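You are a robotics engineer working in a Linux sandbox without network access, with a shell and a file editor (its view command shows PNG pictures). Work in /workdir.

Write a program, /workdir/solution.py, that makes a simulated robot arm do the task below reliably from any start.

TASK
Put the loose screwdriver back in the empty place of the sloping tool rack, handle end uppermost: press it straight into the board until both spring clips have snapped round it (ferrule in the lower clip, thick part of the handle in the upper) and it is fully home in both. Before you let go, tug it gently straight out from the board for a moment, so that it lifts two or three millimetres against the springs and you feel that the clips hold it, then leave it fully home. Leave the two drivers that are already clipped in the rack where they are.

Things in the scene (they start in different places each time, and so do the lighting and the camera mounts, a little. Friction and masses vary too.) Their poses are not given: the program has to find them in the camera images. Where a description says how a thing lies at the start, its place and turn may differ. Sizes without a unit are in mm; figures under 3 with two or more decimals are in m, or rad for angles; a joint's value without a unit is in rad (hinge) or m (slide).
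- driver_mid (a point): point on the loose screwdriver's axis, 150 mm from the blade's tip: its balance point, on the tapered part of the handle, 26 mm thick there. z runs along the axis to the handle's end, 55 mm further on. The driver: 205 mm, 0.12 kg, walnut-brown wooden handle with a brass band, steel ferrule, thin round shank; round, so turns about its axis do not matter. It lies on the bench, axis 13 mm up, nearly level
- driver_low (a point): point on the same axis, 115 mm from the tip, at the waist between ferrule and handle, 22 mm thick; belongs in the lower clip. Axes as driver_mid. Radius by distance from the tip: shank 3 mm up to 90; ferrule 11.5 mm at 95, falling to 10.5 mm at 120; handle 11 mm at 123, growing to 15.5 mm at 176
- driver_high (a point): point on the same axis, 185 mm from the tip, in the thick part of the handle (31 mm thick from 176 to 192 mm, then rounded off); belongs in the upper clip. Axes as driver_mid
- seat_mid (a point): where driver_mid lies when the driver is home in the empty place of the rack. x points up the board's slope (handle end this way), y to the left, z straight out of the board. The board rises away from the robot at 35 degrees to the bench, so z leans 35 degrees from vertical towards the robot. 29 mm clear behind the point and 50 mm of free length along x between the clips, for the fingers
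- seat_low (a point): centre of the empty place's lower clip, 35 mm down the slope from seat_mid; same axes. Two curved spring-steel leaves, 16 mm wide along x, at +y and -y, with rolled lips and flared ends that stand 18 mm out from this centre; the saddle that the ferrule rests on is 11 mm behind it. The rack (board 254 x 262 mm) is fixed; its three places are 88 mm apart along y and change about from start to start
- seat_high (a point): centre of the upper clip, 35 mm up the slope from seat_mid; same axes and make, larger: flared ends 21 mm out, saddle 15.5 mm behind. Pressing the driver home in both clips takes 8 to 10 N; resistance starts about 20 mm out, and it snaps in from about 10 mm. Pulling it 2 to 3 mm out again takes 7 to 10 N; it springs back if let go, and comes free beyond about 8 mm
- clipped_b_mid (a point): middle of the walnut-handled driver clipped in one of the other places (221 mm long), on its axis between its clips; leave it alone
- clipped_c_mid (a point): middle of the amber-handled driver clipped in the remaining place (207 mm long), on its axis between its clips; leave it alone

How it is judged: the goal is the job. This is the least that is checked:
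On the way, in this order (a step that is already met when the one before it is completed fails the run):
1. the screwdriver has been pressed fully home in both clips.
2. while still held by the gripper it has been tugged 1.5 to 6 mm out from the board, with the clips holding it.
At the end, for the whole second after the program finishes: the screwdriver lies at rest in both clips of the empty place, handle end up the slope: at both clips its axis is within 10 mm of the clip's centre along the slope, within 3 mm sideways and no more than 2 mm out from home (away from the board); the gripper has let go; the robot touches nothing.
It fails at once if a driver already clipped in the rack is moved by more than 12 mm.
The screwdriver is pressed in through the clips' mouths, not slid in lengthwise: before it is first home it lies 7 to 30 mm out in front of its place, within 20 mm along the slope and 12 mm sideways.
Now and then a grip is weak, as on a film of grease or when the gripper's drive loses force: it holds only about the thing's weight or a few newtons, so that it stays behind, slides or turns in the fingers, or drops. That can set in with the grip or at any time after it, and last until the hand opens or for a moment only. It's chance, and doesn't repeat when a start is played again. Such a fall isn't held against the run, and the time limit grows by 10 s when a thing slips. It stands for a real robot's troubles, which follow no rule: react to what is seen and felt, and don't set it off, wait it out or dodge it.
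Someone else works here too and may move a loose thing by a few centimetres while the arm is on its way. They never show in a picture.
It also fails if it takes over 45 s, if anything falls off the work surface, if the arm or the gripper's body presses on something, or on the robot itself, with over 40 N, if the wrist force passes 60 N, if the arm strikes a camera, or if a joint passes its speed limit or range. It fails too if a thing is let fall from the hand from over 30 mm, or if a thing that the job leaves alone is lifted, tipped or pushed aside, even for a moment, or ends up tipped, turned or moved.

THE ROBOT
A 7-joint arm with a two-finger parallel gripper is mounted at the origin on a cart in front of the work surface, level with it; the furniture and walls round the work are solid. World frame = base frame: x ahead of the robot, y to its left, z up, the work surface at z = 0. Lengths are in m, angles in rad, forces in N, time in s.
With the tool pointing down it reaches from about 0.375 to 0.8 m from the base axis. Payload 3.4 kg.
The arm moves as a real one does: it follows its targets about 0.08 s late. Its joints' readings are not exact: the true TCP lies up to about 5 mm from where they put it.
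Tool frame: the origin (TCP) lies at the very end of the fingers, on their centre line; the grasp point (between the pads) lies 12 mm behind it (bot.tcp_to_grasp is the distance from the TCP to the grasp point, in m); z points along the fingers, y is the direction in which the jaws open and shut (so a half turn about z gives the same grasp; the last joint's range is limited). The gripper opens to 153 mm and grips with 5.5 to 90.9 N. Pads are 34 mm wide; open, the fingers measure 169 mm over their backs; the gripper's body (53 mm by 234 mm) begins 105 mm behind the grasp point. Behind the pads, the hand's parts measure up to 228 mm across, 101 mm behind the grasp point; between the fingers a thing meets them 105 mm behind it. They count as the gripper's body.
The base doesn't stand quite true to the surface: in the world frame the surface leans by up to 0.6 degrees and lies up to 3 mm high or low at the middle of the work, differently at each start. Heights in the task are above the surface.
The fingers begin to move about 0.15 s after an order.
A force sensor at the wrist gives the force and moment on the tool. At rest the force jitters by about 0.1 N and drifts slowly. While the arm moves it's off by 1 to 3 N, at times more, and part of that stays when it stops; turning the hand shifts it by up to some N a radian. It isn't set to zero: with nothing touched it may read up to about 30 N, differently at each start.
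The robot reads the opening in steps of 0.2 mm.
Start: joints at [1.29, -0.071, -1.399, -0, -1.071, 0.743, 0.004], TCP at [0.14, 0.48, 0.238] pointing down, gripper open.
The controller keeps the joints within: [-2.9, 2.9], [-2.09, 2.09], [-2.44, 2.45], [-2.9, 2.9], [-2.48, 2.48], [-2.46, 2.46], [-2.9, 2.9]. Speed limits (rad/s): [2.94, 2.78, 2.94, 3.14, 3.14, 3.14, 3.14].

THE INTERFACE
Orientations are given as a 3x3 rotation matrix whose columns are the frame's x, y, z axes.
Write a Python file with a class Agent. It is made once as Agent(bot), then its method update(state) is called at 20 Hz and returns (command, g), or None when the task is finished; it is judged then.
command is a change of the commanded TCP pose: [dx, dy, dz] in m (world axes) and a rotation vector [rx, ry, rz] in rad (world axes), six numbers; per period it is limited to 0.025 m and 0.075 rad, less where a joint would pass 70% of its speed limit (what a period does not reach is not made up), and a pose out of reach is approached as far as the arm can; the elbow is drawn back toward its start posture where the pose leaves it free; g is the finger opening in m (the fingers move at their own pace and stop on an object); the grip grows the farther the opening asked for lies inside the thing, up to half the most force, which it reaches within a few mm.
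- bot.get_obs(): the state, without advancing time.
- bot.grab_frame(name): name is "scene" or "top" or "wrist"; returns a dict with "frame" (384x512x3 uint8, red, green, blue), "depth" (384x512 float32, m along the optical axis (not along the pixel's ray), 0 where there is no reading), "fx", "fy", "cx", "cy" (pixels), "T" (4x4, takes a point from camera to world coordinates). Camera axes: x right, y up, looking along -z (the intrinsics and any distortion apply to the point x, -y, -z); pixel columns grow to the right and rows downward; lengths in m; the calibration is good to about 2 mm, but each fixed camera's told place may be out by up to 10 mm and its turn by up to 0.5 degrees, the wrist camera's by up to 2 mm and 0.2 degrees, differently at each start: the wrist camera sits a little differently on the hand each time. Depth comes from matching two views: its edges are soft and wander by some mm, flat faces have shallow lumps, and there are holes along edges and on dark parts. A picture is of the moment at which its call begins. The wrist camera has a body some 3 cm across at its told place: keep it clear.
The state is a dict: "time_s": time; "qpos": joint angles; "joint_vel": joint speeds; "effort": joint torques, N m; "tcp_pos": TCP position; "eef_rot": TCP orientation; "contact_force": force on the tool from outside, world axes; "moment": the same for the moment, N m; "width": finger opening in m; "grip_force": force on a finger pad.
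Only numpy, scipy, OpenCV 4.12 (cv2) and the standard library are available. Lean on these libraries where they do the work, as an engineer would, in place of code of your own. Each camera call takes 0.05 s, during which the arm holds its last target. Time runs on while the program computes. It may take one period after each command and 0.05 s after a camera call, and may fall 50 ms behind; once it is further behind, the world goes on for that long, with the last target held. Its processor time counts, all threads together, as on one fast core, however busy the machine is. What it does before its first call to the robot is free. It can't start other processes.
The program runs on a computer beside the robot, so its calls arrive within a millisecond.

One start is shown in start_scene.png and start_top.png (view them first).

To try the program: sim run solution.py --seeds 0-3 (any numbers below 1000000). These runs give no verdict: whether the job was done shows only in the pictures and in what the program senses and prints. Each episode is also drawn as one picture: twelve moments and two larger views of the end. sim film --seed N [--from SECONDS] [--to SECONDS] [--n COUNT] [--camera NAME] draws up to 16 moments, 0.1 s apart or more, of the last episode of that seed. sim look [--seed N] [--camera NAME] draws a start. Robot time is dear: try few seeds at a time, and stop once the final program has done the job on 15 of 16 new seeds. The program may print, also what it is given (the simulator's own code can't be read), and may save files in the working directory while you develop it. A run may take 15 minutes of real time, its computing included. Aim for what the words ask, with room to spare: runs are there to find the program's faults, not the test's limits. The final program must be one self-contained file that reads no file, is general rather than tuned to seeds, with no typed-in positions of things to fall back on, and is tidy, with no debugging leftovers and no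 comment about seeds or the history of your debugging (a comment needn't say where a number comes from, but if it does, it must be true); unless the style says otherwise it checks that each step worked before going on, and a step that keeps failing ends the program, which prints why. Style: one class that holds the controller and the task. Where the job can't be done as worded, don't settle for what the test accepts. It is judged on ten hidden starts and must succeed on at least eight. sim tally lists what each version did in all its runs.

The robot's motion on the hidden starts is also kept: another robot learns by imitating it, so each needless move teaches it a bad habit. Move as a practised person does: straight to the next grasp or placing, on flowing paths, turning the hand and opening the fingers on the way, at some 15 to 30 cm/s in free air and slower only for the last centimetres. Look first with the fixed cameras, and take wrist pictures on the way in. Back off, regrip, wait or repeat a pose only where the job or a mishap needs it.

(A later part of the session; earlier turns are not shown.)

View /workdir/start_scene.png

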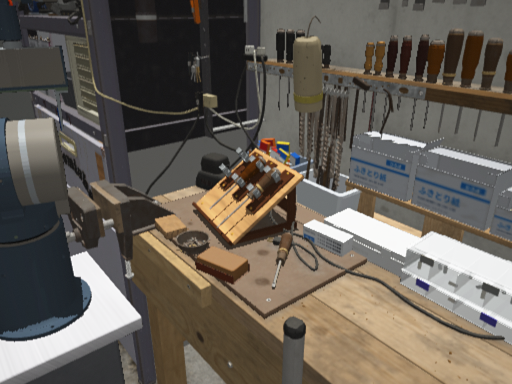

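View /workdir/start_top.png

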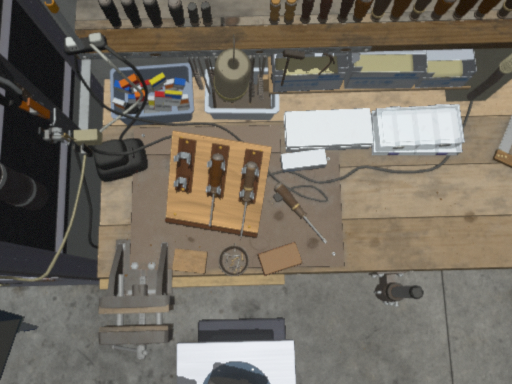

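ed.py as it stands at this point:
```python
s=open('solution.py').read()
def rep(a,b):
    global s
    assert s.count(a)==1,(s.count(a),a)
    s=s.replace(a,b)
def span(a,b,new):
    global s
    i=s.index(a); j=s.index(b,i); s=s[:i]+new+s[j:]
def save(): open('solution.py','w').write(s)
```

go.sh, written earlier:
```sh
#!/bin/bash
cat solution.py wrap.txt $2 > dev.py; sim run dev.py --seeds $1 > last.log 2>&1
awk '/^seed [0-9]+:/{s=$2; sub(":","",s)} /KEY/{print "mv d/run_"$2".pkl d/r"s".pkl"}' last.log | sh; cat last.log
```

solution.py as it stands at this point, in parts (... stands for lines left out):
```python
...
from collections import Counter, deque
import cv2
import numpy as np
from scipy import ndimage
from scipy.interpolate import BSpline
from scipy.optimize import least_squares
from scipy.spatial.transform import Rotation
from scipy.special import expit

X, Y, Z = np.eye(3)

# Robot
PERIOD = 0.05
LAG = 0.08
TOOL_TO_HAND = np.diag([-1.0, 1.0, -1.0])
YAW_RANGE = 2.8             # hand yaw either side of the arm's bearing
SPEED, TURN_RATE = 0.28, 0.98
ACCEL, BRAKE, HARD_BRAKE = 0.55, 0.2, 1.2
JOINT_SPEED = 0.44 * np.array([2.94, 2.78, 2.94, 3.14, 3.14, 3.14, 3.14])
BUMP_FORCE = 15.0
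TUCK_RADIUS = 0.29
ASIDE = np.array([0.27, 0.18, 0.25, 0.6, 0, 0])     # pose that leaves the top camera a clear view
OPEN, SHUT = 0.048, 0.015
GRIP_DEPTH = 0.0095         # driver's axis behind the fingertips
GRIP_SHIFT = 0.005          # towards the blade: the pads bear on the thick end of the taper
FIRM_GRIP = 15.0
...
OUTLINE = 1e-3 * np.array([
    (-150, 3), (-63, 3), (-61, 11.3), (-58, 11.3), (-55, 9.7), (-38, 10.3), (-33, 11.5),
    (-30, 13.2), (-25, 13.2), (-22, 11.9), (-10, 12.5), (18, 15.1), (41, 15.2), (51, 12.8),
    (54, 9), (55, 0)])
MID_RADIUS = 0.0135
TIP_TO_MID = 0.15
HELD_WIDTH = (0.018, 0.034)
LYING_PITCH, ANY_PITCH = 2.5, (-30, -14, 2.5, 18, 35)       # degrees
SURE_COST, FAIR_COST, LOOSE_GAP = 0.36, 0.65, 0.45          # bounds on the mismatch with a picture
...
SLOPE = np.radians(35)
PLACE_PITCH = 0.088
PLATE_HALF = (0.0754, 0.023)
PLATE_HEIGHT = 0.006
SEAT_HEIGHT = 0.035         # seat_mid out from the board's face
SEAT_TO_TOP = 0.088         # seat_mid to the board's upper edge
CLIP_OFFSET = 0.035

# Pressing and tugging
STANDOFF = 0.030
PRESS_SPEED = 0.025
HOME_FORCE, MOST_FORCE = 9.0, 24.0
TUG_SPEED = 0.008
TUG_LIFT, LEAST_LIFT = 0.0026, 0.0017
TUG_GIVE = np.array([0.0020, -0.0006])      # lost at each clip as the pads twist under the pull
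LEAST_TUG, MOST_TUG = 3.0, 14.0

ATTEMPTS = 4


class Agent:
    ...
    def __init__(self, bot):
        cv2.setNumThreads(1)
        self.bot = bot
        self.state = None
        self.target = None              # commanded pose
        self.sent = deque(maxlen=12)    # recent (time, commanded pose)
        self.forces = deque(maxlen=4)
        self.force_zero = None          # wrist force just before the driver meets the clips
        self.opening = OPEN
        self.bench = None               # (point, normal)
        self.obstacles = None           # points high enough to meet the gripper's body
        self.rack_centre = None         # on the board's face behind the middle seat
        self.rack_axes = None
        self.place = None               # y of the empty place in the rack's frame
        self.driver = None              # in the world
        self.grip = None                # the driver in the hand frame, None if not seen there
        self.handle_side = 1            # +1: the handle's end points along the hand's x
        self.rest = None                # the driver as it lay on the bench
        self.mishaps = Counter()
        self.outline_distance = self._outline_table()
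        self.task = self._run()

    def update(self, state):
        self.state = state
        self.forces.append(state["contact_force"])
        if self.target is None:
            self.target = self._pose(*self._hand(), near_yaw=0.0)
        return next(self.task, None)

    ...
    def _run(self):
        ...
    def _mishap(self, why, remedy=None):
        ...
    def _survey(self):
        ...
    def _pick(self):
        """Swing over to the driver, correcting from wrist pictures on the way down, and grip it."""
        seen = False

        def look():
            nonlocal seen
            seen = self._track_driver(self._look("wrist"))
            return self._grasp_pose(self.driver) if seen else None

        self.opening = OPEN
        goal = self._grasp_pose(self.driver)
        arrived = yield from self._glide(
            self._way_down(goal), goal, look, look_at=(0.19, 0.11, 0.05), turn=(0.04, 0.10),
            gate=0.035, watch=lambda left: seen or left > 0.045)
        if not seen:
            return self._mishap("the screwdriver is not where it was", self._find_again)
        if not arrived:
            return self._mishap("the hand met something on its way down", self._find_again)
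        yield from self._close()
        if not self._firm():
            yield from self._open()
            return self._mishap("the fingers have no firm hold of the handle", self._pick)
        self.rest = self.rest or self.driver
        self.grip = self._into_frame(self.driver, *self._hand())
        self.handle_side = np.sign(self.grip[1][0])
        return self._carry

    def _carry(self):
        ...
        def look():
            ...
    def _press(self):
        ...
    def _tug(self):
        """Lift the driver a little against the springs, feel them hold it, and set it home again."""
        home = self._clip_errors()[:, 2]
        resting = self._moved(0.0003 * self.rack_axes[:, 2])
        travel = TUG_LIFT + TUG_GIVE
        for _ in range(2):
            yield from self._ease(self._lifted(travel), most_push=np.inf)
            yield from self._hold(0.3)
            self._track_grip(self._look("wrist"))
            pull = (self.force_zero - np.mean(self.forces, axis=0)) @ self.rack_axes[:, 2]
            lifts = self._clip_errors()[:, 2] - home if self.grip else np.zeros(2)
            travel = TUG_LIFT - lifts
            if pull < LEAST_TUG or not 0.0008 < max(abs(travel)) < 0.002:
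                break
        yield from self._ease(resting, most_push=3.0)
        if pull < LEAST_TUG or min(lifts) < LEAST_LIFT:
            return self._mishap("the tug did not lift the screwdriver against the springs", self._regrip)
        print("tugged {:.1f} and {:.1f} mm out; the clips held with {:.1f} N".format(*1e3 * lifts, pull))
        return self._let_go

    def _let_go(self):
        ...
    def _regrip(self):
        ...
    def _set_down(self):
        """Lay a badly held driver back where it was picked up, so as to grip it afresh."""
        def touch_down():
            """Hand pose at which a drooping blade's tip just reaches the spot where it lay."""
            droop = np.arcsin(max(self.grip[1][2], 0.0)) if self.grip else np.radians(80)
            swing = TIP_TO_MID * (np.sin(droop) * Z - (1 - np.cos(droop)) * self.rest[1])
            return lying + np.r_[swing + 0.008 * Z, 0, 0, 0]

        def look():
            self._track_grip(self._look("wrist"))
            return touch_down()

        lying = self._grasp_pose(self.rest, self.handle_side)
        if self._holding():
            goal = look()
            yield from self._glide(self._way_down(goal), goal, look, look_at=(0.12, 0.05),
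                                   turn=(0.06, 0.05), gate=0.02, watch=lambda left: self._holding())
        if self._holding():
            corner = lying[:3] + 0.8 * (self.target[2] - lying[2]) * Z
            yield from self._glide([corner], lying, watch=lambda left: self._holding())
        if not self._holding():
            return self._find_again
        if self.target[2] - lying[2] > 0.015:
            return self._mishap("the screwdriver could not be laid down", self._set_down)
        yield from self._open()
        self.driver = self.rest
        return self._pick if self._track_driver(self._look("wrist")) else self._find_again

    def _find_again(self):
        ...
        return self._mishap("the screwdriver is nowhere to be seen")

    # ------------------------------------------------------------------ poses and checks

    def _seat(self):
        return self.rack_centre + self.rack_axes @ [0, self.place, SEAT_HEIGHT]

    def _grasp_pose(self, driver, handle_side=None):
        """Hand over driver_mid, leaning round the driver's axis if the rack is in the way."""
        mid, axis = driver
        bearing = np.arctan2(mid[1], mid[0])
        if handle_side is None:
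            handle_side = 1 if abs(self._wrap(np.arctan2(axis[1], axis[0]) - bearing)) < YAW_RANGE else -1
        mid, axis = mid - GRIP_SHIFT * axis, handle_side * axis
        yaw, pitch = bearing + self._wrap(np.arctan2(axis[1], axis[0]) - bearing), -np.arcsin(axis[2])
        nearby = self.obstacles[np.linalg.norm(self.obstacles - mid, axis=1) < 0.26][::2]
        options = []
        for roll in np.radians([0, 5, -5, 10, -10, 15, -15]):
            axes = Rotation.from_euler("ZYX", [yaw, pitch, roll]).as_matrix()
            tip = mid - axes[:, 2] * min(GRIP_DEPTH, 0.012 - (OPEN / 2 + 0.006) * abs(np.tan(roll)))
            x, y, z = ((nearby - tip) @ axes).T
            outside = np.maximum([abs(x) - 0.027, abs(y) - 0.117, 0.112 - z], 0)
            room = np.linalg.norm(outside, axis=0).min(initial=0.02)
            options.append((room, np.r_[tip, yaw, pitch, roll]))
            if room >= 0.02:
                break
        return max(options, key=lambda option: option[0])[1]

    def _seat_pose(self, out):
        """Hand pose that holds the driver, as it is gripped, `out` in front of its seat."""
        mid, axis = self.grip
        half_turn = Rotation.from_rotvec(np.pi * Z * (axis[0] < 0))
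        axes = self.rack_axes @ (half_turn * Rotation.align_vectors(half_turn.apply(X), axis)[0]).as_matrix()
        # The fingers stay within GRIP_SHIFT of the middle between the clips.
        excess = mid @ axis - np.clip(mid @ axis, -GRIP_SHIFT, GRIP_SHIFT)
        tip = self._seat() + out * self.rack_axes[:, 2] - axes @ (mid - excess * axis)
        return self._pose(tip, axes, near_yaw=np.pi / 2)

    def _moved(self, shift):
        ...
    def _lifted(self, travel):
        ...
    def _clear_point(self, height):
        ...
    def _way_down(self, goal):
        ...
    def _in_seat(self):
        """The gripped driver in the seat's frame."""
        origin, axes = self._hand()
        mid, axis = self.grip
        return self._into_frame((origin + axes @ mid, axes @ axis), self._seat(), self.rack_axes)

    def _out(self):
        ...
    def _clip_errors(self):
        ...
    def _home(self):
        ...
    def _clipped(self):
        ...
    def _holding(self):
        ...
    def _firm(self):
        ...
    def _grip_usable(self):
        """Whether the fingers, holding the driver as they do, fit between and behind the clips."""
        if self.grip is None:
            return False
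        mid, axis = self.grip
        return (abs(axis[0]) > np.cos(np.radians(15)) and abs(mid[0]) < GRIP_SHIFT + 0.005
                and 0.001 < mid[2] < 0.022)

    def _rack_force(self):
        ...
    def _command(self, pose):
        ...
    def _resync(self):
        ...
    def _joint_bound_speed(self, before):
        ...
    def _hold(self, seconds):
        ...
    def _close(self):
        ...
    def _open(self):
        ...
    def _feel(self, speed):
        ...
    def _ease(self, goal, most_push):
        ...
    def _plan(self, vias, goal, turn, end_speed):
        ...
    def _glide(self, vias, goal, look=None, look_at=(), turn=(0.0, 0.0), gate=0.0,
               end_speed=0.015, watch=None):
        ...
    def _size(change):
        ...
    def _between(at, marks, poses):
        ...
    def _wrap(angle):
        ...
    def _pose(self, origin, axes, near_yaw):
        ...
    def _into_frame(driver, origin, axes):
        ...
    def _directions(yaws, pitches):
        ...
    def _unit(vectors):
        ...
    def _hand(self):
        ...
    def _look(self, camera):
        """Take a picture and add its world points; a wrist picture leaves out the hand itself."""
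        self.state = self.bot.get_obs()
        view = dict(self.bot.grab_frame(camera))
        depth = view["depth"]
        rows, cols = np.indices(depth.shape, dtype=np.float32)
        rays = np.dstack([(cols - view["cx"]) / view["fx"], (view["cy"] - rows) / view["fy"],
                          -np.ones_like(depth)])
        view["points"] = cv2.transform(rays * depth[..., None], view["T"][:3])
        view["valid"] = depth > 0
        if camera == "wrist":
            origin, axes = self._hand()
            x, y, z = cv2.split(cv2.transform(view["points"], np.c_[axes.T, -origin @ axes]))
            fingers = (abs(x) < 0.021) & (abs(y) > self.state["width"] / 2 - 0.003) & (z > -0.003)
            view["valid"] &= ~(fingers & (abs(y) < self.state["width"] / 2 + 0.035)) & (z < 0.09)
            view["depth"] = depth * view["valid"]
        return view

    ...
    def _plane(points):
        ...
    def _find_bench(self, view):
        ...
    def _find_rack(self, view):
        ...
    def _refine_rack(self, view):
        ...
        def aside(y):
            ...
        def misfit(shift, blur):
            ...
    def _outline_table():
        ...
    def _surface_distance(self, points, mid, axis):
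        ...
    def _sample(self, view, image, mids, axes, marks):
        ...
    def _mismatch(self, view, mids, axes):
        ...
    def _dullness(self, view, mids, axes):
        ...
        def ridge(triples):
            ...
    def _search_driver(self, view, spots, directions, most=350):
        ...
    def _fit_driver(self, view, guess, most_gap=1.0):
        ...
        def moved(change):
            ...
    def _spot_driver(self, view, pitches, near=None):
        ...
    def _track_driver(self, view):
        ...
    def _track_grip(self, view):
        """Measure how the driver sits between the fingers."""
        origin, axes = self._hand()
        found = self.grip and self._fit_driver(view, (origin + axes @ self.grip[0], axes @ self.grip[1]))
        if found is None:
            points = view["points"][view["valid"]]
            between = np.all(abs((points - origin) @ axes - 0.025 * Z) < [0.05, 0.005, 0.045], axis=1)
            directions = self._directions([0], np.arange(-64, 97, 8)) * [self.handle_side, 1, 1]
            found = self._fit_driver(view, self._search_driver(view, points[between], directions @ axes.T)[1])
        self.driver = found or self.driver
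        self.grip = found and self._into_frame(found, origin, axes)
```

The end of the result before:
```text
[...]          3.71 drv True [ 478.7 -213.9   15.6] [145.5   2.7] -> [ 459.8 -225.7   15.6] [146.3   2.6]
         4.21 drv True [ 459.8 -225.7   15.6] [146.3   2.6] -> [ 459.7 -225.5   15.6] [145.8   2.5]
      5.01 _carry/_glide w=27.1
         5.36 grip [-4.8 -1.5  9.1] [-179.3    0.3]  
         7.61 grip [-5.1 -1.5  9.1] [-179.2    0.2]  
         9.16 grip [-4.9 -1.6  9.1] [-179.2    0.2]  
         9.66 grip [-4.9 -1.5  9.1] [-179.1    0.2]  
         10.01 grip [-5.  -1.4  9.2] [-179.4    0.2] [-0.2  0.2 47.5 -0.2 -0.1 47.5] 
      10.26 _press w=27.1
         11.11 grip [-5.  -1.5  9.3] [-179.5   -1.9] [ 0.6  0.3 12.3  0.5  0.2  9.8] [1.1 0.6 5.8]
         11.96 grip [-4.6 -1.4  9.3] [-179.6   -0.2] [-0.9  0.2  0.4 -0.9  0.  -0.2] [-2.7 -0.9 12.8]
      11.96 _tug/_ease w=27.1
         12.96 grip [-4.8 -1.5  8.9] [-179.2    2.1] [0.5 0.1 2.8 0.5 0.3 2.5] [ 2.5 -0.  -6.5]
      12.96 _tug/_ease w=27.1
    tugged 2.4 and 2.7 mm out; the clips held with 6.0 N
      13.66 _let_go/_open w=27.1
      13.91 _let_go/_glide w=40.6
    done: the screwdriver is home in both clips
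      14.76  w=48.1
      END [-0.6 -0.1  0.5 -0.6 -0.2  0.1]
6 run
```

```bash
cd /workdir; cat > tg.py <<'E'
import pickle,sys,numpy as np
from scipy.spatial.transform import Rotation as Ro
np.set_printoptions(suppress=True,linewidth=200,precision=1,floatmode='fixed',sign=' ')
log,fr=pickle.load(open(f'd/r{sys.argv[1]}.pkl','rb'))
L=[l for l in log if float(sys.argv[2])<=l[0]['time_s']<=float(sys.argv[3])]
s0=[l for l in L if 'tug' in l[2]][0][0]; A=s0['eef_rot']@np.diag([-1,1,-1])
for st,t,ph,x in L:
    print('%.2f %-12s'%(st['time_s'],ph),'tcp',(st['tcp_pos']-s0['tcp_pos'])@A*1e3,'tgt',(t[:3]-s0['tcp_pos'])@A*1e3,'pitch %.2f %.2f'%(np.degrees(Ro.from_matrix(st['eef_rot']@s0['eef_rot'].T).as_rotvec()@A[:,1]),np.degrees((Ro.from_euler('ZYX',t[3:])*Ro.from_matrix(A.T)).as_rotvec()@A[:,1])),x[1],'My %.2f'%x[2][1])
E
python3 tg.py 4 10.2 13.3; echo; python3 tg.py 4 21.4 23.4
```

```text
10.23 _press       tcp [-0.1  0.0  0.3] tgt [ 0.3 -0.1 -0.3] pitch 0.00 0.01 [ 0.1 -0.4 -1.7] My 1.17
10.28 _press       tcp [-0.1  0.0  0.2] tgt [ 0.3 -0.1 -0.6] pitch 0.00 0.01 [-0.4 -1.1  0.0] My 1.31
10.33 _press       tcp [-0.0  0.0  0.1] tgt [ 0.3 -0.1 -0.8] pitch 0.00 0.01 [-1.6 -1.6  6.0] My 1.41
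10.38 _tug/_ease   tcp [ 0.0  0.0  0.0] tgt [ 0.2 -0.1 -0.6] pitch 0.00 0.18 [-2.1 -1.7 11.5] My 1.61
10.48 _tug/_ease   tcp [ 0.1 -0.0 -0.1] tgt [ 0.2 -0.1 -0.3] pitch 0.00 0.34 [-4.2 -2.0 14.5] My 1.98
10.53 _tug/_ease   tcp [ 0.2 -0.0 -0.0] tgt [ 0.2 -0.1 -0.0] pitch 0.04 0.50 [-3.1 -1.9 10.9] My 1.75
10.58 _tug/_ease   tcp [ 0.2 -0.0  0.1] tgt [ 0.2 -0.1  0.2] pitch 0.16 0.67 [-2.0 -2.4  5.3] My 1.56
10.63 _tug/_ease   tcp [ 0.2 -0.0  0.2] tgt [ 0.1 -0.1  0.5] pitch 0.32 0.83 [-2.4 -2.4  1.6] My 1.61
10.68 _tug/_ease   tcp [ 0.3  0.0  0.3] tgt [ 0.1 -0.1  0.8] pitch 0.48 1.00 [-1.6 -2.0 -0.8] My 1.49
10.73 _tug/_ease   tcp [ 0.3  0.0  0.4] tgt [ 0.1 -0.1  1.0] pitch 0.65 1.16 [-1.2 -2.1 -3.7] My 1.43
10.78 _tug/_ease   tcp [ 0.3  0.0  0.6] tgt [ 0.1 -0.1  1.3] pitch 0.82 1.32 [-1.3 -1.8 -4.7] My 1.37
10.83 _tug/_ease   tcp [ 0.3  0.0  0.9] tgt [ 0.0 -0.1  1.6] pitch 0.99 1.49 [-0.4 -1.7 -6.2] My 1.27
10.88 _tug/_ease   tcp [ 0.4  0.0  1.2] tgt [-0.0 -0.1  1.9] pitch 1.15 1.65 [-0.7 -1.7 -7.2] My 1.19
10.93 _tug/_ease   tcp [ 0.4  0.1  1.5] tgt [-0.0 -0.1  2.1] pitch 1.32 1.81 [ 0.0 -1.1 -9.2] My 1.10
10.98 _tug/_ease   tcp [ 0.4  0.1  1.7] tgt [-0.1 -0.1  2.4] pitch 1.48 1.98 [ 0.2 -1.1 -9.3] My 1.07
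11.03 _tug/_ease   tcp [ 0.4  0.1  2.0] tgt [-0.1 -0.1  2.7] pitch 1.64 2.14 [ 0.3 -1.4 -8.4] My 1.04
11.08 _tug/_hold   tcp [ 0.5  0.1  2.3] tgt [-0.1 -0.1  2.7] pitch 1.79 2.14 [ 0.1 -1.3 -7.5] My 1.06
11.13 _tug/_hold   tcp [ 0.5  0.1  2.6] tgt [-0.1 -0.1  2.7] pitch 1.94 2.14 [-0.6 -1.2 -7.6] My 1.21
11.18 _tug/_hold   tcp [ 0.6  0.1  2.8] tgt [-0.1 -0.1  2.7] pitch 2.04 2.14 [-1.1 -1.8 -9.1] My 1.32
11.23 _tug/_hold   tcp [ 0.7  0.1  2.9] tgt [-0.1 -0.1  2.7] pitch 2.06 2.14 [-0.8 -1.4 -7.9] My 1.26
11.28 _tug/_hold   tcp [ 0.7  0.1  2.9] tgt [-0.1 -0.1  2.7] pitch 2.05 2.14 [-0.3 -1.5 -7.4] My 1.07
11.33 _tug/_hold   tcp [ 0.7  0.1  2.9] tgt [-0.1 -0.1  2.7] pitch 2.06 2.14 [ 0.4 -1.3 -7.2] My 0.91
11.38 _tug/_ease   tcp [ 0.7  0.1  2.9] tgt [-0.1 -0.1  2.7] pitch 2.05 2.36 [ 0.8 -1.1 -7.6] My 0.80
11.48 _tug/_ease   tcp [ 0.7  0.1  2.9] tgt [-0.1 -0.1  2.8] pitch 2.05 2.57 [ 1.4 -1.0 -9.0] My 0.69
11.53 _tug/_ease   tcp [ 0.6  0.1  2.9] tgt [-0.1 -0.1  2.9] pitch 2.11 2.79 [ 3.0 -1.3 -9.8] My 0.20
11.58 _tug/_ease   tcp [ 0.1  0.1  3.1] tgt [-0.2 -0.1  3.0] pitch 2.32 3.00 [ 0.1 -2.8 -4.3] My 0.93
11.63 _tug/_ease   tcp [-0.1  0.2  3.3] tgt [-0.2 -0.1  3.1] pitch 2.57 3.22 [-0.6 -1.8 -6.8] My 1.11
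11.68 _tug/_ease   tcp [-0.0  0.2  3.5] tgt [-0.2 -0.1  3.1] pitch 2.80 3.43 [-0.3 -2.0 -6.6] My 1.18
11.73 _tug/_ease   tcp [ 0.1  0.2  3.6] tgt [-0.2 -0.1  3.2] pitch 3.04 3.65 [-0.6 -1.7 -6.2] My 1.23
11.78 _tug/_ease   tcp [ 0.1  0.2  3.6] tgt [-0.2 -0.1  3.3] pitch 3.26 3.86 [-0.8 -2.0 -5.8] My 1.27
11.83 _tug/_ease   tcp [ 0.1  0.2  3.7] tgt [-0.3 -0.1  3.4] pitch 3.48 4.08 [-1.0 -2.1 -5.4] My 1.26
11.88 _tug/_hold   tcp [ 0.1  0.2  3.7] tgt [-0.3 -0.1  3.4] pitch 3.70 4.08 [-1.2 -1.9 -5.1] My 1.25
11.93 _tug/_hold   tcp [ 0.1  0.2  3.8] tgt [-0.3 -0.1  3.4] pitch 3.90 4.08 [-1.5 -1.9 -5.6] My 1.36
11.98 _tug/_hold   tcp [ 0.4  0.2  3.8] tgt [-0.3 -0.1  3.4] pitch 4.00 4.08 [-1.3 -1.8 -6.0] My 1.34
12.03 _tug/_hold   tcp [ 0.8  0.3  3.9] tgt [-0.3 -0.1  3.4] pitch 3.99 4.08 [ 1.8 -3.5 -5.7] My 0.73
12.08 _tug/_hold   tcp [ 0.9  0.3  3.9] tgt [-0.3 -0.1  3.4] pitch 3.98 4.08 [ 1.4 -2.5 -3.6] My 0.81
12.13 _tug/_hold   tcp [ 0.8  0.2  3.9] tgt [-0.3 -0.1  3.4] pitch 3.98 4.08 [ 1.9 -1.9 -3.4] My 0.70
12.18 _tug/_ease   tcp [ 0.8  0.2  3.9] tgt [-0.2 -0.1  3.2] pitch 3.98 3.88 [ 2.4 -1.8 -3.6] My 0.59
12.28 _tug/_ease   tcp [ 0.7  0.1  4.0] tgt [-0.2 -0.1  3.0] pitch 3.96 3.69 [ 2.1 -1.3 -4.2] My 0.61
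12.33 _tug/_ease   tcp [ 0.8  0.1  3.9] tgt [-0.2 -0.1  2.8] pitch 3.89 3.50 [ 1.0 -0.9 -2.1] My 0.93
12.38 _tug/_ease   tcp [ 0.8  0.0  3.8] tgt [-0.2 -0.1  2.6] pitch 3.72 3.30 [ 1.5 -1.3 -1.1] My 0.95
12.43 _tug/_ease   tcp [ 0.8  0.1  3.6] tgt [-0.1 -0.1  2.5] pitch 3.51 3.11 [ 1.7 -1.5 -0.6] My 0.74
12.48 _tug/_ease   tcp [ 0.8  0.2  3.3] tgt [-0.1 -0.1  2.3] pitch 3.28 2.92 [ 2.4 -1.4 -0.2] My 0.56
12.53 _tug/_ease   tcp [ 0.7  0.2  3.2] tgt [-0.1 -0.1  2.1] pitch 3.08 2.72 [ 3.0 -2.0 -1.1] My 0.53
12.58 _tug/_ease   tcp [ 0.5  0.2  3.0] tgt [-0.1 -0.1  1.9] pitch 2.90 2.53 [ 2.7 -1.7 -0.8] My 0.56
12.63 _tug/_ease   tcp [ 0.4  0.3  2.8] tgt [-0.0 -0.1  1.7] pitch 2.71 2.33 [ 2.7 -1.4  0.3] My 0.63
12.68 _tug/_ease   tcp [ 0.3  0.3  2.6] tgt [-0.0 -0.1  1.5] pitch 2.54 2.14 [ 1.5 -1.5 -1.9] My 0.90
12.73 _tug/_ease   tcp [ 0.1  0.3  2.3] tgt [ 0.0 -0.1  1.3] pitch 2.37 1.95 [ 1.9 -1.5 -2.6] My 0.70
12.78 _tug/_ease   tcp [ 0.0  0.2  2.0] tgt [ 0.0 -0.1  1.1] pitch 2.19 1.75 [ 2.2 -1.9 -3.5] My 0.72
12.83 _tug/_ease   tcp [-0.1 -0.1  1.8] tgt [ 0.1 -0.1  1.0] pitch 2.02 1.56 [ 1.6 -2.2 -3.7] My 0.82
12.88 _tug/_ease   tcp [-0.2 -0.1  1.5] tgt [ 0.1 -0.1  0.8] pitch 1.83 1.37 [ 1.1 -1.5 -3.0] My 0.89
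12.93 _tug/_ease   tcp [-0.1  0.1  1.3] tgt [ 0.1 -0.1  0.6] pitch 1.63 1.17 [ 0.7 -1.7 -2.6] My 0.95
12.98 _tug/_ease   tcp [-0.1  0.1  1.1] tgt [ 0.1 -0.1  0.4] pitch 1.44 0.98 [ 1.2 -1.5 -2.6] My 0.97
13.03 _tug/_ease   tcp [-0.0  0.1  1.0] tgt [ 0.2 -0.1  0.2] pitch 1.24 0.79 [ 0.8 -1.4 -3.3] My 1.03
13.08 _tug/_ease   tcp [ 0.1  0.1  0.8] tgt [ 0.2 -0.1  0.0] pitch 1.04 0.59 [ 0.1 -1.2 -2.0] My 1.11
13.13 _tug/_ease   tcp [ 0.1  0.1  0.7] tgt [ 0.2 -0.1 -0.2] pitch 0.85 0.40 [-0.1 -1.9 -1.6] My 1.17
13.18 _tug/_ease   tcp [ 0.1  0.1  0.5] tgt [ 0.2 -0.1 -0.4] pitch 0.66 0.21 [ 0.0 -1.7 -0.9] My 1.27
13.23 _tug/_ease   tcp [ 0.2  0.1  0.4] tgt [ 0.3 -0.1 -0.5] pitch 0.47 0.01 [-0.5 -1.6  0.4] My 1.34
13.28 _regrip/_open tcp [ 0.3  0.1  0.3] tgt [ 0.3 -0.1 -0.5] pitch 0.27 0.01 [-0.7 -1.4  3.4] My 1.44

21.43 _press       tcp [-0.0  0.1  0.2] tgt [ 0.6  0.7 -0.1] pitch -0.01 -0.08 [ 0.7 -2.6  1.5] My 0.86
21.53 _press       tcp [-0.0  0.1  0.2] tgt [ 0.6  0.6 -0.4] pitch -0.01 -0.08 [ 0.7 -2.6  1.2] My 0.87
21.58 _press       tcp [ 0.0  0.1  0.2] tgt [ 0.6  0.6 -0.6] pitch -0.01 -0.08 [-0.3 -1.4  2.2] My 0.99
21.63 _press       tcp [-0.0  0.0  0.1] tgt [ 0.6  0.6 -0.9] pitch -0.01 -0.08 [ 0.7 -1.1  4.8] My 0.84
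21.68 _tug/_ease   tcp [ 0.0  0.0  0.0] tgt [ 0.5  0.6 -0.6] pitch 0.00 0.08 [-0.6 -1.0 10.5] My 1.10
21.78 _tug/_ease   tcp [ 0.0  0.0 -0.1] tgt [ 0.5  0.6 -0.3] pitch 0.02 0.25 [-1.9 -2.3 15.3] My 1.33
21.83 _tug/_ease   tcp [-0.0  0.1 -0.0] tgt [ 0.5  0.6 -0.1] pitch 0.08 0.41 [-0.4 -2.9 11.0] My 0.96
21.88 _tug/_ease   tcp [-0.0  0.1  0.1] tgt [ 0.5  0.6  0.2] pitch 0.21 0.57 [ 0.0 -3.5  6.0] My 0.94
21.93 _tug/_ease   tcp [-0.0  0.1  0.2] tgt [ 0.4  0.6  0.5] pitch 0.37 0.74 [ 0.5 -3.1  2.6] My 0.94
21.98 _tug/_ease   tcp [-0.1  0.1  0.3] tgt [ 0.4  0.6  0.7] pitch 0.54 0.90 [ 0.6 -2.7  0.3] My 0.91
22.03 _tug/_ease   tcp [-0.1  0.1  0.3] tgt [ 0.4  0.6  1.0] pitch 0.71 1.07 [ 0.8 -1.5 -2.3] My 0.86
22.08 _tug/_ease   tcp [-0.2  0.1  0.5] tgt [ 0.3  0.6  1.3] pitch 0.88 1.23 [ 0.9 -1.9 -3.3] My 0.80
22.13 _tug/_ease   tcp [-0.2  0.1  0.6] tgt [ 0.3  0.6  1.5] pitch 1.04 1.39 [ 1.0 -1.9 -5.2] My 0.71
22.18 _tug/_ease   tcp [-0.3  0.1  0.8] tgt [ 0.3  0.6  1.8] pitch 1.20 1.56 [ 1.4 -1.4 -6.8] My 0.64
22.23 _tug/_ease   tcp [-0.3  0.1  1.0] tgt [ 0.2  0.6  2.1] pitch 1.37 1.72 [ 1.6 -1.7 -8.4] My 0.57
22.28 _tug/_ease   tcp [-0.4  0.1  1.2] tgt [ 0.2  0.6  2.3] pitch 1.54 1.88 [ 1.4 -1.7 -9.8] My 0.59
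22.33 _tug/_ease   tcp [-0.6  0.0  1.5] tgt [ 0.2  0.6  2.6] pitch 1.71 2.05 [ 1.2 -1.8 -9.9] My 0.63
22.38 _tug/_hold   tcp [-0.7 -0.0  1.7] tgt [ 0.2  0.6  2.6] pitch 1.89 2.05 [  1.8  -1.7 -10.1] My 0.65
22.43 _tug/_hold   tcp [-0.8 -0.0  1.9] tgt [ 0.2  0.6  2.6] pitch 2.05 2.05 [  0.6  -0.9 -10.5] My 0.77
22.48 _tug/_hold   tcp [-0.8 -0.0  2.0] tgt [ 0.2  0.6  2.6] pitch 2.15 2.05 [ -0.6  -1.1 -10.2] My 1.03
22.53 _tug/_hold   tcp [-0.8 -0.1  2.1] tgt [ 0.2  0.6  2.6] pitch 2.18 2.05 [-0.5 -1.1 -9.7] My 0.97
22.58 _tug/_hold   tcp [-0.8 -0.1  2.0] tgt [ 0.2  0.6  2.6] pitch 2.18 2.05 [-0.3 -1.5 -9.4] My 0.92
22.63 _tug/_hold   tcp [-0.8 -0.1  2.0] tgt [ 0.2  0.6  2.6] pitch 2.18 2.05 [-0.4 -1.5 -9.2] My 0.92
22.68 _tug/_ease   tcp [-0.8 -0.1  2.0] tgt [ 0.2  0.6  2.8] pitch 2.18 2.22 [ 0.0 -1.4 -9.2] My 0.83
22.78 _tug/_ease   tcp [-0.8 -0.1  2.1] tgt [ 0.1  0.6  3.0] pitch 2.18 2.39 [  0.1  -1.2 -10.0] My 0.78
22.83 _tug/_ease   tcp [-0.9 -0.0  2.1] tgt [ 0.1  0.6  3.3] pitch 2.22 2.56 [  2.0  -1.9 -10.9] My 0.31
22.88 _tug/_ease   tcp [-0.9  0.1  2.4] tgt [ 0.1  0.6  3.5] pitch 2.34 2.73 [  2.6  -2.2 -11.5] My 0.29
22.93 _tug/_ease   tcp [-0.9  0.1  2.7] tgt [ 0.1  0.6  3.7] pitch 2.50 2.90 [  1.5  -2.3 -13.6] My 0.39
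22.98 _tug/_ease   tcp [-0.9  0.1  3.0] tgt [ 0.0  0.6  3.9] pitch 2.69 3.07 [  0.9  -2.4 -12.6] My 0.54
23.03 _tug/_hold   tcp [-0.9  0.1  3.3] tgt [ 0.0  0.6  3.9] pitch 2.87 3.07 [  0.6  -1.6 -12.8] My 0.63
23.08 _tug/_hold   tcp [-1.0  0.1  3.4] tgt [ 0.0  0.6  3.9] pitch 3.04 3.07 [ -0.3  -1.8 -13.3] My 0.74
23.13 _tug/_hold   tcp [-0.9  0.0  3.5] tgt [ 0.0  0.6  3.9] pitch 3.14 3.07 [ -1.0  -1.3 -12.6] My 0.98
23.18 _tug/_hold   tcp [-0.9  0.0  3.5] tgt [ 0.0  0.6  3.9] pitch 3.17 3.07 [ -1.1  -1.3 -11.3] My 0.93
23.23 _tug/_hold   tcp [-0.9  0.0  3.5] tgt [ 0.0  0.6  3.9] pitch 3.17 3.07 [ -0.7  -1.3 -11.3] My 0.89
23.28 _tug/_hold   tcp [-0.9  0.0  3.5] tgt [ 0.0  0.6  3.9] pitch 3.17 3.07 [ -0.6  -1.4 -11.1] My 0.88
23.33 _tug/_ease   tcp [-0.9  0.0  3.5] tgt [ 0.1  0.6  3.7] pitch 3.17 2.89 [ -0.5  -1.4 -11.4] My 0.89
```

```bash
cd /workdir; cat > e6.py <<'E'
from ed import *
span("        home = self._clip_errors()[:, 2]","        return self._let_go",'''        home, depth = self._clip_errors()[:, 2], self.grip[0][2]
        resting = self._moved(0.0003 * self.rack_axes[:, 2])
        yield from self._ease(self._lifted(TUG_LIFT + TUG_GIVE), most_push=np.inf)
        yield from self._hold(0.15)
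        held = 0
        for _ in range(20):     # the clips stick unevenly, so trim the lift at each by eye
            self._track_grip(self._look("wrist"))
            if self.grip is None or depth - self.grip[0][2] > 0.002:
                break
            lifts = self._clip_errors()[:, 2] - home
            pull = (self.force_zero - np.mean(self.forces, axis=0)) @ self.rack_axes[:, 2]
            held += np.all(abs(lifts - TUG_LIFT) < TUG_TOLERANCE) and pull > LEAST_TUG
            if held == 2 or pull > MOST_TUG:
                break
            yield self._command(self._lifted(0.17 * (TUG_LIFT - lifts)))
        yield from self._ease(resting, most_push=3.0)
        if held < 2:
            return self._mishap("the tug did not lift the screwdriver evenly against the springs",
                                self._regrip) or self._let_go
        print("tugged {:.1f} and {:.1f} mm out; the clips held with {:.1f} N".format(*1e3 * lifts, pull))
''')
span("TUG_LIFT, LEAST","\nATTEMPTS","""TUG_LIFT, TUG_TOLERANCE = 0.0027, 0.0008
TUG_GIVE = np.array([0.0023, -0.0008])      # lost at each clip as the pads twist under the pull
LEAST_TUG, MOST_TUG = 3.0, 16.0
""")
span("    def _grasp_pose(","        nearby =",'''    def _grasp_pose(self, driver):
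        """Hand over the driver's middle, leaning round its axis if the rack is in the way.

        Where the last joint falls some degrees short of the driver's turn, the jaws make them up.
        """
        mid, axis = driver[0] - GRIP_SHIFT * driver[1], driver[1]
        bearing = np.arctan2(mid[1], mid[0])
        side = bearing - 0.05 * self.state["qpos"][6]       # keep to the way the hand is already turning
        yaw = side + self._wrap(np.arctan2(axis[1], axis[0]) - side)
        yaw, pitch = np.clip(yaw, bearing - YAW_RANGE, bearing + YAW_RANGE), -np.arcsin(axis[2])
''')
span("        half_turn = Rot","        # The fingers stay","        axes = self.rack_axes @ Rotation.align_vectors(X, axis)[0].as_matrix()\n")
rep("near_yaw=np.pi / 2","near_yaw=0.0")
rep("        self.handle_side = 1            # +1: the handle's end points along the hand's x\n","")
rep("""        self.rest = self.rest or self.driver
        self.grip = self._into_frame(self.driver, *self._hand())
        self.handle_side = np.sign(self.grip[1][0])
""","""        origin, axes = self._hand()
        self.grip = (self.driver[0] - origin) @ axes, X
        self.rest = self.rest or (self.driver[0], axes[:, 0])
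""")
rep("self.rest, self.handle_side","self.rest")
rep(" * [self.handle_side, 1, 1]","")
rep("(abs(axis[0]) > np.cos","(axis[0] > np.cos")
rep("YAW_RANGE = 2.8 ","YAW_RANGE = 2.84")
save()
E
python3 e6.py; for s in 4 9-13; do ./go.sh $s | grep -v 'rack True\|_close\|_hold\|drawn\|\]  $'; done
```

```text
seed 4: ran (15.17 s, 0.07 s of it while the program computed)
  peaks (forces smoothed over 0.04 s; joint_speed as a share of its limit): {'wrist_N': 13.08, 'joint_speed': 0.54}
  printed:
      KEY 730667
      0.00 _pick/_glide w=152.8
         3.08 drv True [ 530.  -199.6    6.2] [119.7   2.8] -> [ 546.8 -202.1   17.9] [119.7   2.6]
         3.38 drv True [ 546.8 -202.1   17.9] [119.7   2.6] -> [ 546.5 -202.4   17.4] [119.5   2.3]
         3.73 drv True [ 546.5 -202.4   17.4] [119.5   2.3] -> [ 545.8 -202.3   17.2] [119.3   2.5]
      4.78 _carry/_glide w=27.7
         8.47 grip [ 5.1 -0.5  8.3] [-0.8 -0. ] [ 1.8 -1.4 48.5  1.8 -1.5 48.7] 
      8.72 _press w=27.7
         9.57 grip [ 4.9 -0.5  8.7] [-1.  -2.4] [ 0.8  0.5 13.2  0.7  0.2 10.3] [ 1.9 -2.   7.2]
         10.38 grip [ 5.  -0.7  8.6] [-0.9 -0.7] [-0.2  0.1  0.7 -0.2  0.  -0. ] [-1.6 -1.2  9.5]
      10.38 _tug/_ease w=27.7
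         11.32 grip [ 5.1 -0.6  7.8] [-0.6  3.8] [0.7 0.2 1.5 0.7 0.3 3.2] [-1.1 -1.2 -8.5]
      11.32 _tug w=27.7
         11.43 grip [ 4.9 -0.7  7.9] [-0.5  3.7] [ 0.6 -0.   1.7  0.5  0.3  3.3] [ 1.3 -1.1 -8.9]
         11.53 grip [ 5.  -0.7  7.8] [-0.7  4.1] [0.5 0.2 1.7 0.5 0.4 3.4] [  1.1  -1.6 -10.7]
         11.62 grip [ 5.1 -0.7  8.1] [-0.7  2.5] [0.5 0.2 3.5 0.5 0.4 2.8] [-0.  -1.9 -6.9]
         11.72 grip [ 5.  -0.6  8. ] [-0.6  2.8] [0.7 0.3 3.6 0.7 0.5 2.9] [-0.8 -1.3 -6.2]
      11.72 _tug/_ease w=27.7
    tugged 2.8 and 2.9 mm out; the clips held with 8.2 N
      12.72 _let_go/_open w=27.7
      12.97 _let_go/_glide w=41.1
    done: the screwdriver is home in both clips
      13.82  w=48.1
      END [-1.2  0.2  0.7 -1.2  0.1  0.1]
1 run
seed 9: ran (15.67 s, 0.07 s of it while the program computed)
  peaks (forces smoothed over 0.04 s; joint_speed as a share of its limit): {'wrist_N': 17.75, 'joint_speed': 0.6}; upsets: ['driver was moved 22 mm at 3.5 s']
  printed:
      KEY 782961
      0.00 _pick/_glide w=152.8
         3.08 drv True [ 484.5 -210.5   11.3] [145.7   5.9] -> [ 479.9 -210.    15.5] [144.8   3.1]
         3.38 drv True [ 479.9 -210.    15.5] [144.8   3.1] -> [ 479.1 -210.4   15.6] [145.8   2.8]
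         3.73 drv True [ 479.1 -210.4   15.6] [145.8   2.8] -> [ 460.4 -221.9   15.6] [145.8   2.8]
         4.22 drv True [ 460.4 -221.9   15.6] [145.8   2.8] -> [ 459.9 -221.9   15.7] [145.5   2.7]
      5.03 _carry/_glide w=27.9
         8.72 grip [ 5.4 -1.9  9.3] [ 4. -0.] [ 1.5 -1.8 49.8  1.5 -1.9 49.9] 
      9.03 _press w=27.9
         9.88 grip [ 5.3 -2.   9.3] [ 3.8 -0.5] [ 0.5 -0.4 11.3  0.5 -0.4 10.7] [ 0.9 -0.5  4. ]
         10.78 grip [ 5.4 -2.   9.5] [ 3.7 -0.6] [ 0.3 -0.3  0.7  0.3 -0.5 -0.1] [-2.3 -0.3 15.3]
      10.78 _tug/_ease w=27.9
         11.72 grip [ 5.4 -2.   9.3] [3.8 0.1] [ 0.5 -0.3  4.4  0.4 -0.4  1.4] [ 0.3  0.5 -6. ]
      11.72 _tug w=27.9
         11.82 grip [ 5.2 -2.   9.2] [3.8 0.1] [ 0.4 -0.2  4.3  0.3 -0.4  1.4] [ 0.7 -0.  -4.9]
         11.93 grip [ 5.5 -2.   9.3] [ 3.9 -0.2] [ 0.6 -0.4  4.4  0.5 -0.5  1.4] [ 1.3  0.  -2.9]
         12.03 grip [ 5.3 -2.   9.3] [ 3.8 -0.3] [ 0.3 -0.5  4.3  0.3 -0.6  1.6] [ 2.4 -0.2 -2.2]
         12.12 grip [ 5.6 -1.9  9.3] [ 4.  -0.2] [ 0.3 -0.5  4.2  0.3 -0.3  2. ] [ 1.9 -0.1 -2.3]
         12.22 grip [ 5.4 -1.9  9.3] [ 3.6 -0.2] [ 0.  -0.2  4.   0.  -0.5  2.2] [ 2.1 -0.6 -2.3]
         12.32 grip [ 5.4 -2.   9.3] [ 3.9 -0.1] [-0.1 -0.4  3.8 -0.1 -0.4  2.2] [ 1.8 -0.2 -2.8]
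         12.43 grip [ 5.4 -1.9  9.3] [ 3.7 -0.1] [-0.2 -0.2  3.6 -0.2 -0.4  2.3] [ 1.6 -0.2 -2.8]
         12.53 grip [ 5.6 -1.9  9.3] [ 3.8 -0.2] [-0.  -0.2  3.5 -0.  -0.3  2.2] [ 1.4 -0.3 -3.4]
         12.62 grip [ 5.5 -2.   9.3] [ 3.8 -0.1] [-0.1 -0.3  3.4 -0.1 -0.4  2.3] [ 1.4  0.2 -4.2]
         12.72 grip [ 5.4 -2.   9.3] [ 3.8 -0.2] [-0.1 -0.3  3.4 -0.1 -0.4  2.3] [ 1.3 -0.2 -4.2]
      12.72 _tug/_ease w=27.9
    tugged 2.7 and 2.3 mm out; the clips held with 3.7 N
      13.22 _let_go/_open w=27.9
      13.47 _let_go/_glide w=41.2
    done: the screwdriver is home in both clips
      14.32  w=48.1
      END [ 0.3 -0.1  0.7  0.3  0.2  0.1]
seed 10: ran (13.65 s, 0.1 s of it while the program computed)
  peaks (forces smoothed over 0.04 s; joint_speed as a share of its limit): {'wrist_N': 13.38, 'joint_speed': 0.31}
  printed:
      KEY 129738
      0.00 _pick/_glide w=152.8
         3.25 drv True [ 515.1 -198.8   15. ] [-72.1   2.8] -> [ 519.2 -203.    15.1] [-72.3   2.6]
         3.55 drv True [ 519.2 -203.    15.1] [-72.3   2.6] -> [ 519.2 -204.    15.1] [-72.7   2.5]
         3.90 drv True [ 519.2 -204.    15.1] [-72.7   2.5] -> [ 519.1 -204.8   15. ] [-72.4   2.4]
      4.95 _carry/_glide w=27.1
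         7.45 grip [5.5 0.6 9.2] [ 0.4 -0.1] [ 0.9 -0.3 45.1  0.9 -0.3 44.9] 
      7.70 _press w=27.1
         8.55 grip [5.5 0.5 9.5] [ 0.4 -2.2] [ 0.8  0.  12.4  0.7  0.   9.9] [-0.5 -0.2  6.1]
         9.35 grip [5.4 0.7 9.4] [ 0.4 -0.6] [-0.1 -0.   0.7 -0.1 -0.  -0.1] [-3.2 -1.2 10.7]
      9.35 _tug/_ease w=27.1
         10.30 grip [5.4 0.6 9. ] [0.7 2.1] [1.3 0.1 3.2 1.3 0.3 2.9] [-0.7 -0.8 -6.2]
      10.30 _tug w=27.1
         10.40 grip [5.6 0.6 9.1] [0.7 1.9] [ 1.5 -0.   3.4  1.5  0.3  2.8] [ 1.5 -0.3 -5.6]
      10.40 _tug/_ease w=27.1
    tugged 2.7 and 2.8 mm out; the clips held with 6.7 N
      11.20 _let_go/_open w=27.1
      11.45 _let_go/_glide w=40.8
    done: the screwdriver is home in both clips
      12.30  w=48.1
      END [-0.3 -0.   0.6 -0.3  0.3  0.1]
seed 11: ran (25.06 s, 0.06 s of it while the program computed)
  peaks (forces smoothed over 0.04 s; joint_speed as a share of its limit): {'wrist_N': 36.49, 'joint_speed': 0.34}
  printed:
      KEY 304615
      0.00 _pick/_glide w=152.8
         3.71 drv True [ 429.9 -233.9    9.3] [-103.2    2. ] -> [ 445.1 -228.6   12.1] [-103.1    2.6]
         4.01 drv True [ 445.1 -228.6   12.1] [-103.1    2.6] -> [ 445.3 -229.4   12.1] [-102.3    2.6]
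         4.36 drv True [ 445.3 -229.4   12.1] [-102.3    2.6] -> [ 444.9 -229.8   12. ] [-102.4    2.8]
      5.41 _carry/_glide w=27.1
    6.6 s: the screwdriver slipped or caught on the way
      6.56 _set_down/_glide w=25.6
      8.96 _set_down/_open w=25.6
         9.26 drv True [ 444.9 -229.8   12. ] [-102.4    2.9] -> [ 442.4 -234.5   11.9] [-101.7    2.6]
      9.26 _pick/_glide w=44.9
         9.36 drv True [ 442.4 -234.5   11.9] [-101.7    2.6] -> [ 440.3 -234.    11.8] [-102.2    2.5]
      9.96 _carry/_glide w=27.6
         12.71 grip [ 4.9 -1.5 10.6] [0.3 0.2] [-0.4  0.9 44.5 -0.4  0.8 44.5] 
      12.96 _press w=27.6
         13.76 grip [ 5.  -1.6 10.9] [ 0.4 -2.6] [ 0.4  0.2 13.5  0.3  0.2 10.2] [ 1.2 -1.6  6.6]
         14.61 grip [ 4.9 -1.6 10.8] [ 0.4 -0.5] [-1.1  0.1  0.6 -1.1  0.1 -0.3] [-1.7 -2.   9.8]
      14.61 _tug/_ease w=27.6
         15.56 grip [ 5.1 -1.6 10.4] [0.3 3.3] [0.1 0.3 2.2 0.1 0.2 2.9] [-1.  -2.3 -9.8]
      15.56 _tug w=27.6
         15.66 grip [ 5.  -1.7 10.4] [0.5 3.4] [-0.   0.2  2.1 -0.   0.2  2.9] [ 0.6 -2.1 -9.9]
         15.76 grip [ 5.1 -1.6 10.4] [0.4 3.5] [0.  0.4 2.2 0.  0.4 3. ] [  1.4  -2.8 -10.9]
         15.86 grip [ 5.  -1.5 10.2] [0.5 3.9] [-0.1  0.3  2.  -0.1  0.4  3. ] [  0.9  -2.5 -10.7]
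         15.96 grip [ 4.9 -1.5 10.2] [0.4 4.2] [-0.1  0.4  2.  -0.1  0.4  3.1] [  0.9  -2.1 -10.6]
         16.06 grip [ 5.  -1.6 10.3] [0.4 4.4] [-0.1  0.4  2.1 -0.1  0.3  3.1] [  0.7  -2.1 -11.2]
         16.16 grip [ 4.9 -1.6 10.2] [0.5 4.7] [-0.1  0.2  2.1 -0.1  0.3  3.1] [  0.7  -2.  -11. ]
         16.26 grip [ 5.  -1.6 10.2] [0.6 5. ] [-0.   0.2  2.1 -0.   0.4  3.2] [  0.6  -2.3 -11.2]
         16.36 grip [ 5.  -1.6 10.1] [0.3 5.2] [-0.   0.4  2.1 -0.   0.2  3.1] [  0.8  -1.7 -11. ]
         16.46 grip [ 5.  -1.6 10.2] [0.5 5.3] [-0.   0.2  2.3 -0.   0.3  3.1] [ -0.   -2.  -10.9]
         16.56 grip [ 5.  -1.6 10.1] [0.6 5.6] [-0.   0.2  2.2 -0.   0.4  3.1] [  0.1  -2.2 -10.7]
         16.66 grip [ 5.  -1.5 10.1] [0.4 5.9] [-0.   0.4  2.1 -0.   0.3  3. ] [ -0.1  -2.  -10.4]
         16.76 grip [ 4.9 -1.6 10.1] [0.3 6.2] [-0.2  0.4  2.1 -0.2  0.2  3.2] [ -0.4  -2.  -10.3]
         16.86 grip [ 5.1 -1.7 10. ] [0.4 6.5] [-0.   0.2  2.1 -0.   0.2  3.1] [  0.2  -1.8 -10.3]
         16.96 grip [ 5.1 -1.5 10. ] [0.5 6.8] [0.1 0.3 2.  0.1 0.4 3.1] [ -0.1  -2.  -10.7]
         17.06 grip [ 5.1 -1.6  9.9] [0.4 6.9] [-0.   0.3  2.1 -0.   0.3  3. ] [ -0.2  -2.4 -10.5]
         17.16 grip [ 4.9 -1.6  9.9] [0.3 7.3] [-0.2  0.4  2.1 -0.2  0.2  3.1] [ -0.1  -2.5 -10.4]
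         17.26 grip [ 5.1 -1.7  9.9] [0.4 7.5] [0.  0.3 2.2 0.  0.2 3.1] [ -0.5  -2.2 -10.4]
         17.36 grip [ 5.  -1.7  9.8] [0.5 7.8] [-0.1  0.2  2.1 -0.1  0.3  3.1] [ -0.6  -2.1 -10.5]
         17.46 grip [ 5.  -1.6  9.8] [0.4 8. ] [-0.1  0.3  2.1 -0.1  0.3  3.1] [ -0.8  -2.4 -10.6]
      17.56 _tug/_ease w=27.6
    19.2 s: the tug did not lift the screwdriver evenly against the springs
      19.16 _regrip/_open w=27.4
         19.41 grip [ 5.1 -2.2 10.3] [0.  0.4] [-0.2  0.1  0.5 -0.2 -0.3 -0.3] [0.9 0.4 0.9]
      19.41 _regrip/_glide w=40.9
         20.06 grip [ 5.  -1.6  9.7] [0.3 0.5] [-0.3  0.4  0.5 -0.3  0.2 -0.2] [ 0.8 -1.6 -1.4]
      20.06 _press w=27.6
         20.36 grip [ 6.8 -1.5 10. ] [-0.   0.4] [ 0.5  0.4  0.5  0.5 -0.1 -0.4] [-2.  -2.2  9. ]
      20.36 _tug/_ease w=27.3
         21.31 grip [ 6.8 -1.6  9.7] [0.1 4.1] [1.8 0.5 1.8 1.8 0.1 2.4] [-1.4 -1.6 -9.7]
      21.31 _tug w=27.3
         21.41 grip [ 6.7 -1.6  9.7] [0. 4.] [1.8 0.5 1.9 1.8 0.  2.4] [ 0.2 -1.9 -9.2]
         21.51 grip [ 6.8 -1.5  9.7] [0.  3.9] [1.7 0.6 2.2 1.7 0.2 2.4] [ 0.4 -2.4 -8.7]
         21.61 grip [ 6.7 -1.7  9.8] [0.2 2.3] [1.6 0.4 3.7 1.6 0.2 1.7] [-0.4 -2.6 -8. ]
         21.71 grip [ 6.9 -1.5  9.8] [-0.1  2.5] [2.1 0.7 3.7 2.1 0.1 1.9] [-1.8 -2.2 -6.4]
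      21.71 _tug/_ease w=27.3
    tugged 3.2 and 2.3 mm out; the clips held with 8.1 N
      22.61 _let_go/_open w=27.3
      22.86 _let_go/_glide w=40.8
    done: the screwdriver is home in both clips
      23.71  w=48.1
      END [ 0.6  0.3  0.5  0.6  0.1 -0.2]
seed 12: ran (14.17 s, 0.12 s of it while the program computed)
  peaks (forces smoothed over 0.04 s; joint_speed as a share of its limit): {'wrist_N': 15.68, 'joint_speed': 0.55}
  printed:
      KEY 672702
      0.00 _pick/_glide w=152.8
         2.82 drv True [ 494.8 -115.8    6.6] [94.3 -3.4] -> [ 496.6 -118.5   18.7] [93.7  1.2]
         3.17 drv True [ 496.6 -118.5   18.7] [93.7  1.2] -> [ 497.6 -120.1   18. ] [95.7  2.7]
         3.52 drv True [ 497.6 -120.1   18. ] [95.7  2.7] -> [ 497.3 -120.2   18. ] [95.6  2.4]
      4.52 _carry/_glide w=27.4
         7.87 grip [ 8.2 -0.4  8.3] [-0.8 -0.3] [ 4.5 -0.9 49.5  4.5 -1.1 49.7] 
      8.17 _press w=26.0
         9.02 grip [ 8.2 -0.5  8.7] [-0.6 -3.2] [ 3.9  0.2 13.1  3.8  0.4  9.6] [ 2.4 -1.4  8.4]
         9.87 grip [ 8.  -0.5  8.5] [-0.4 -0.8] [ 2.8 -0.4  0.5  2.8  0.  -0.1] [-1.5 -1.8 13.2]
      9.87 _tug/_ease w=26.0
         10.82 grip [ 8.  -0.5  8.3] [-0.4  1.1] [ 3.4 -0.3  3.2  3.4  0.1  1.8] [-0.8 -1.4 -7.7]
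      10.82 _tug w=26.0
         10.92 grip [ 8.1 -0.5  8.3] [-0.3  1.1] [ 3.4 -0.4  3.1  3.4  0.1  1.8] [ 0.6 -1.5 -5.9]
      10.92 _tug/_ease w=26.0
    tugged 2.6 and 1.9 mm out; the clips held with 7.6 N
      11.67 _let_go/_open w=26.0
      11.97 _let_go/_glide w=45.1
    done: the screwdriver is home in both clips
      12.82  w=48.1
      END [2.5 0.2 0.4 2.5 0.1 0.2]
seed 13: ran (14.8 s, 0.1 s of it while the program computed)
  peaks (forces smoothed over 0.04 s; joint_speed as a share of its limit): {'wrist_N': 16.75, 'joint_speed': 0.58}; upsets: ['driver was moved 32 mm at 3.3 s']
  printed:
      KEY 41519
      0.00 _pick/_glide w=152.8
         3.20 drv False [ 525.5 -252.1   21.5] [95.1  5.6] -> [ 525.5 -252.1   21.5] [95.1  5.6]
         3.50 drv False [ 525.5 -252.1   21.5] [95.1  5.6] -> [ 525.5 -252.1   21.5] [95.1  5.6]
         3.85 drv True [ 525.5 -252.1   21.5] [95.1  5.6] -> [ 554.8 -251.8   16.3] [95.1  2.5]
         4.45 drv True [ 554.8 -251.8   16.3] [95.1  2.5] -> [ 554.6 -251.9   15.7] [94.4  3.4]
      5.25 _carry/_glide w=27.4
         8.55 grip [ 4.7 -1.7  8.9] [-1.2 -0.1] [ 1.3 -2.2 49.   1.3 -2.1 49.1] 
      8.80 _press w=27.4
         9.65 grip [ 4.8 -1.7  9.1] [-1.3 -1.7] [ 1.1 -0.2 12.5  1.1 -0.2 10.5] [-0.1  1.   3.5]
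         10.50 grip [ 4.6 -1.7  9.1] [-1.1 -0.6] [ 0.1 -0.7  0.6  0.1 -0.4 -0.1] [-3.  -0.  15.2]
      10.50 _tug/_ease w=27.4
         11.45 grip [ 4.7 -1.8  8.6] [-1.   2.1] [ 1.3 -0.6  2.9  1.3 -0.2  2.6] [-0.9  1.  -6.8]
      11.45 _tug w=27.4
         11.55 grip [ 4.8 -1.6  8.6] [-1.   2.1] [ 1.3 -0.4  3.   1.3 -0.1  2.6] [ 1.3  1.  -5.6]
      11.55 _tug/_ease w=27.4
    tugged 2.4 and 2.7 mm out; the clips held with 7.0 N
      12.35 _let_go/_open w=27.4
      12.60 _let_go/_glide w=40.9
    done: the screwdriver is home in both clips
      13.45  w=48.1
      END [-0.7  0.   0.6 -0.7  0.   0.3]
5 run
```

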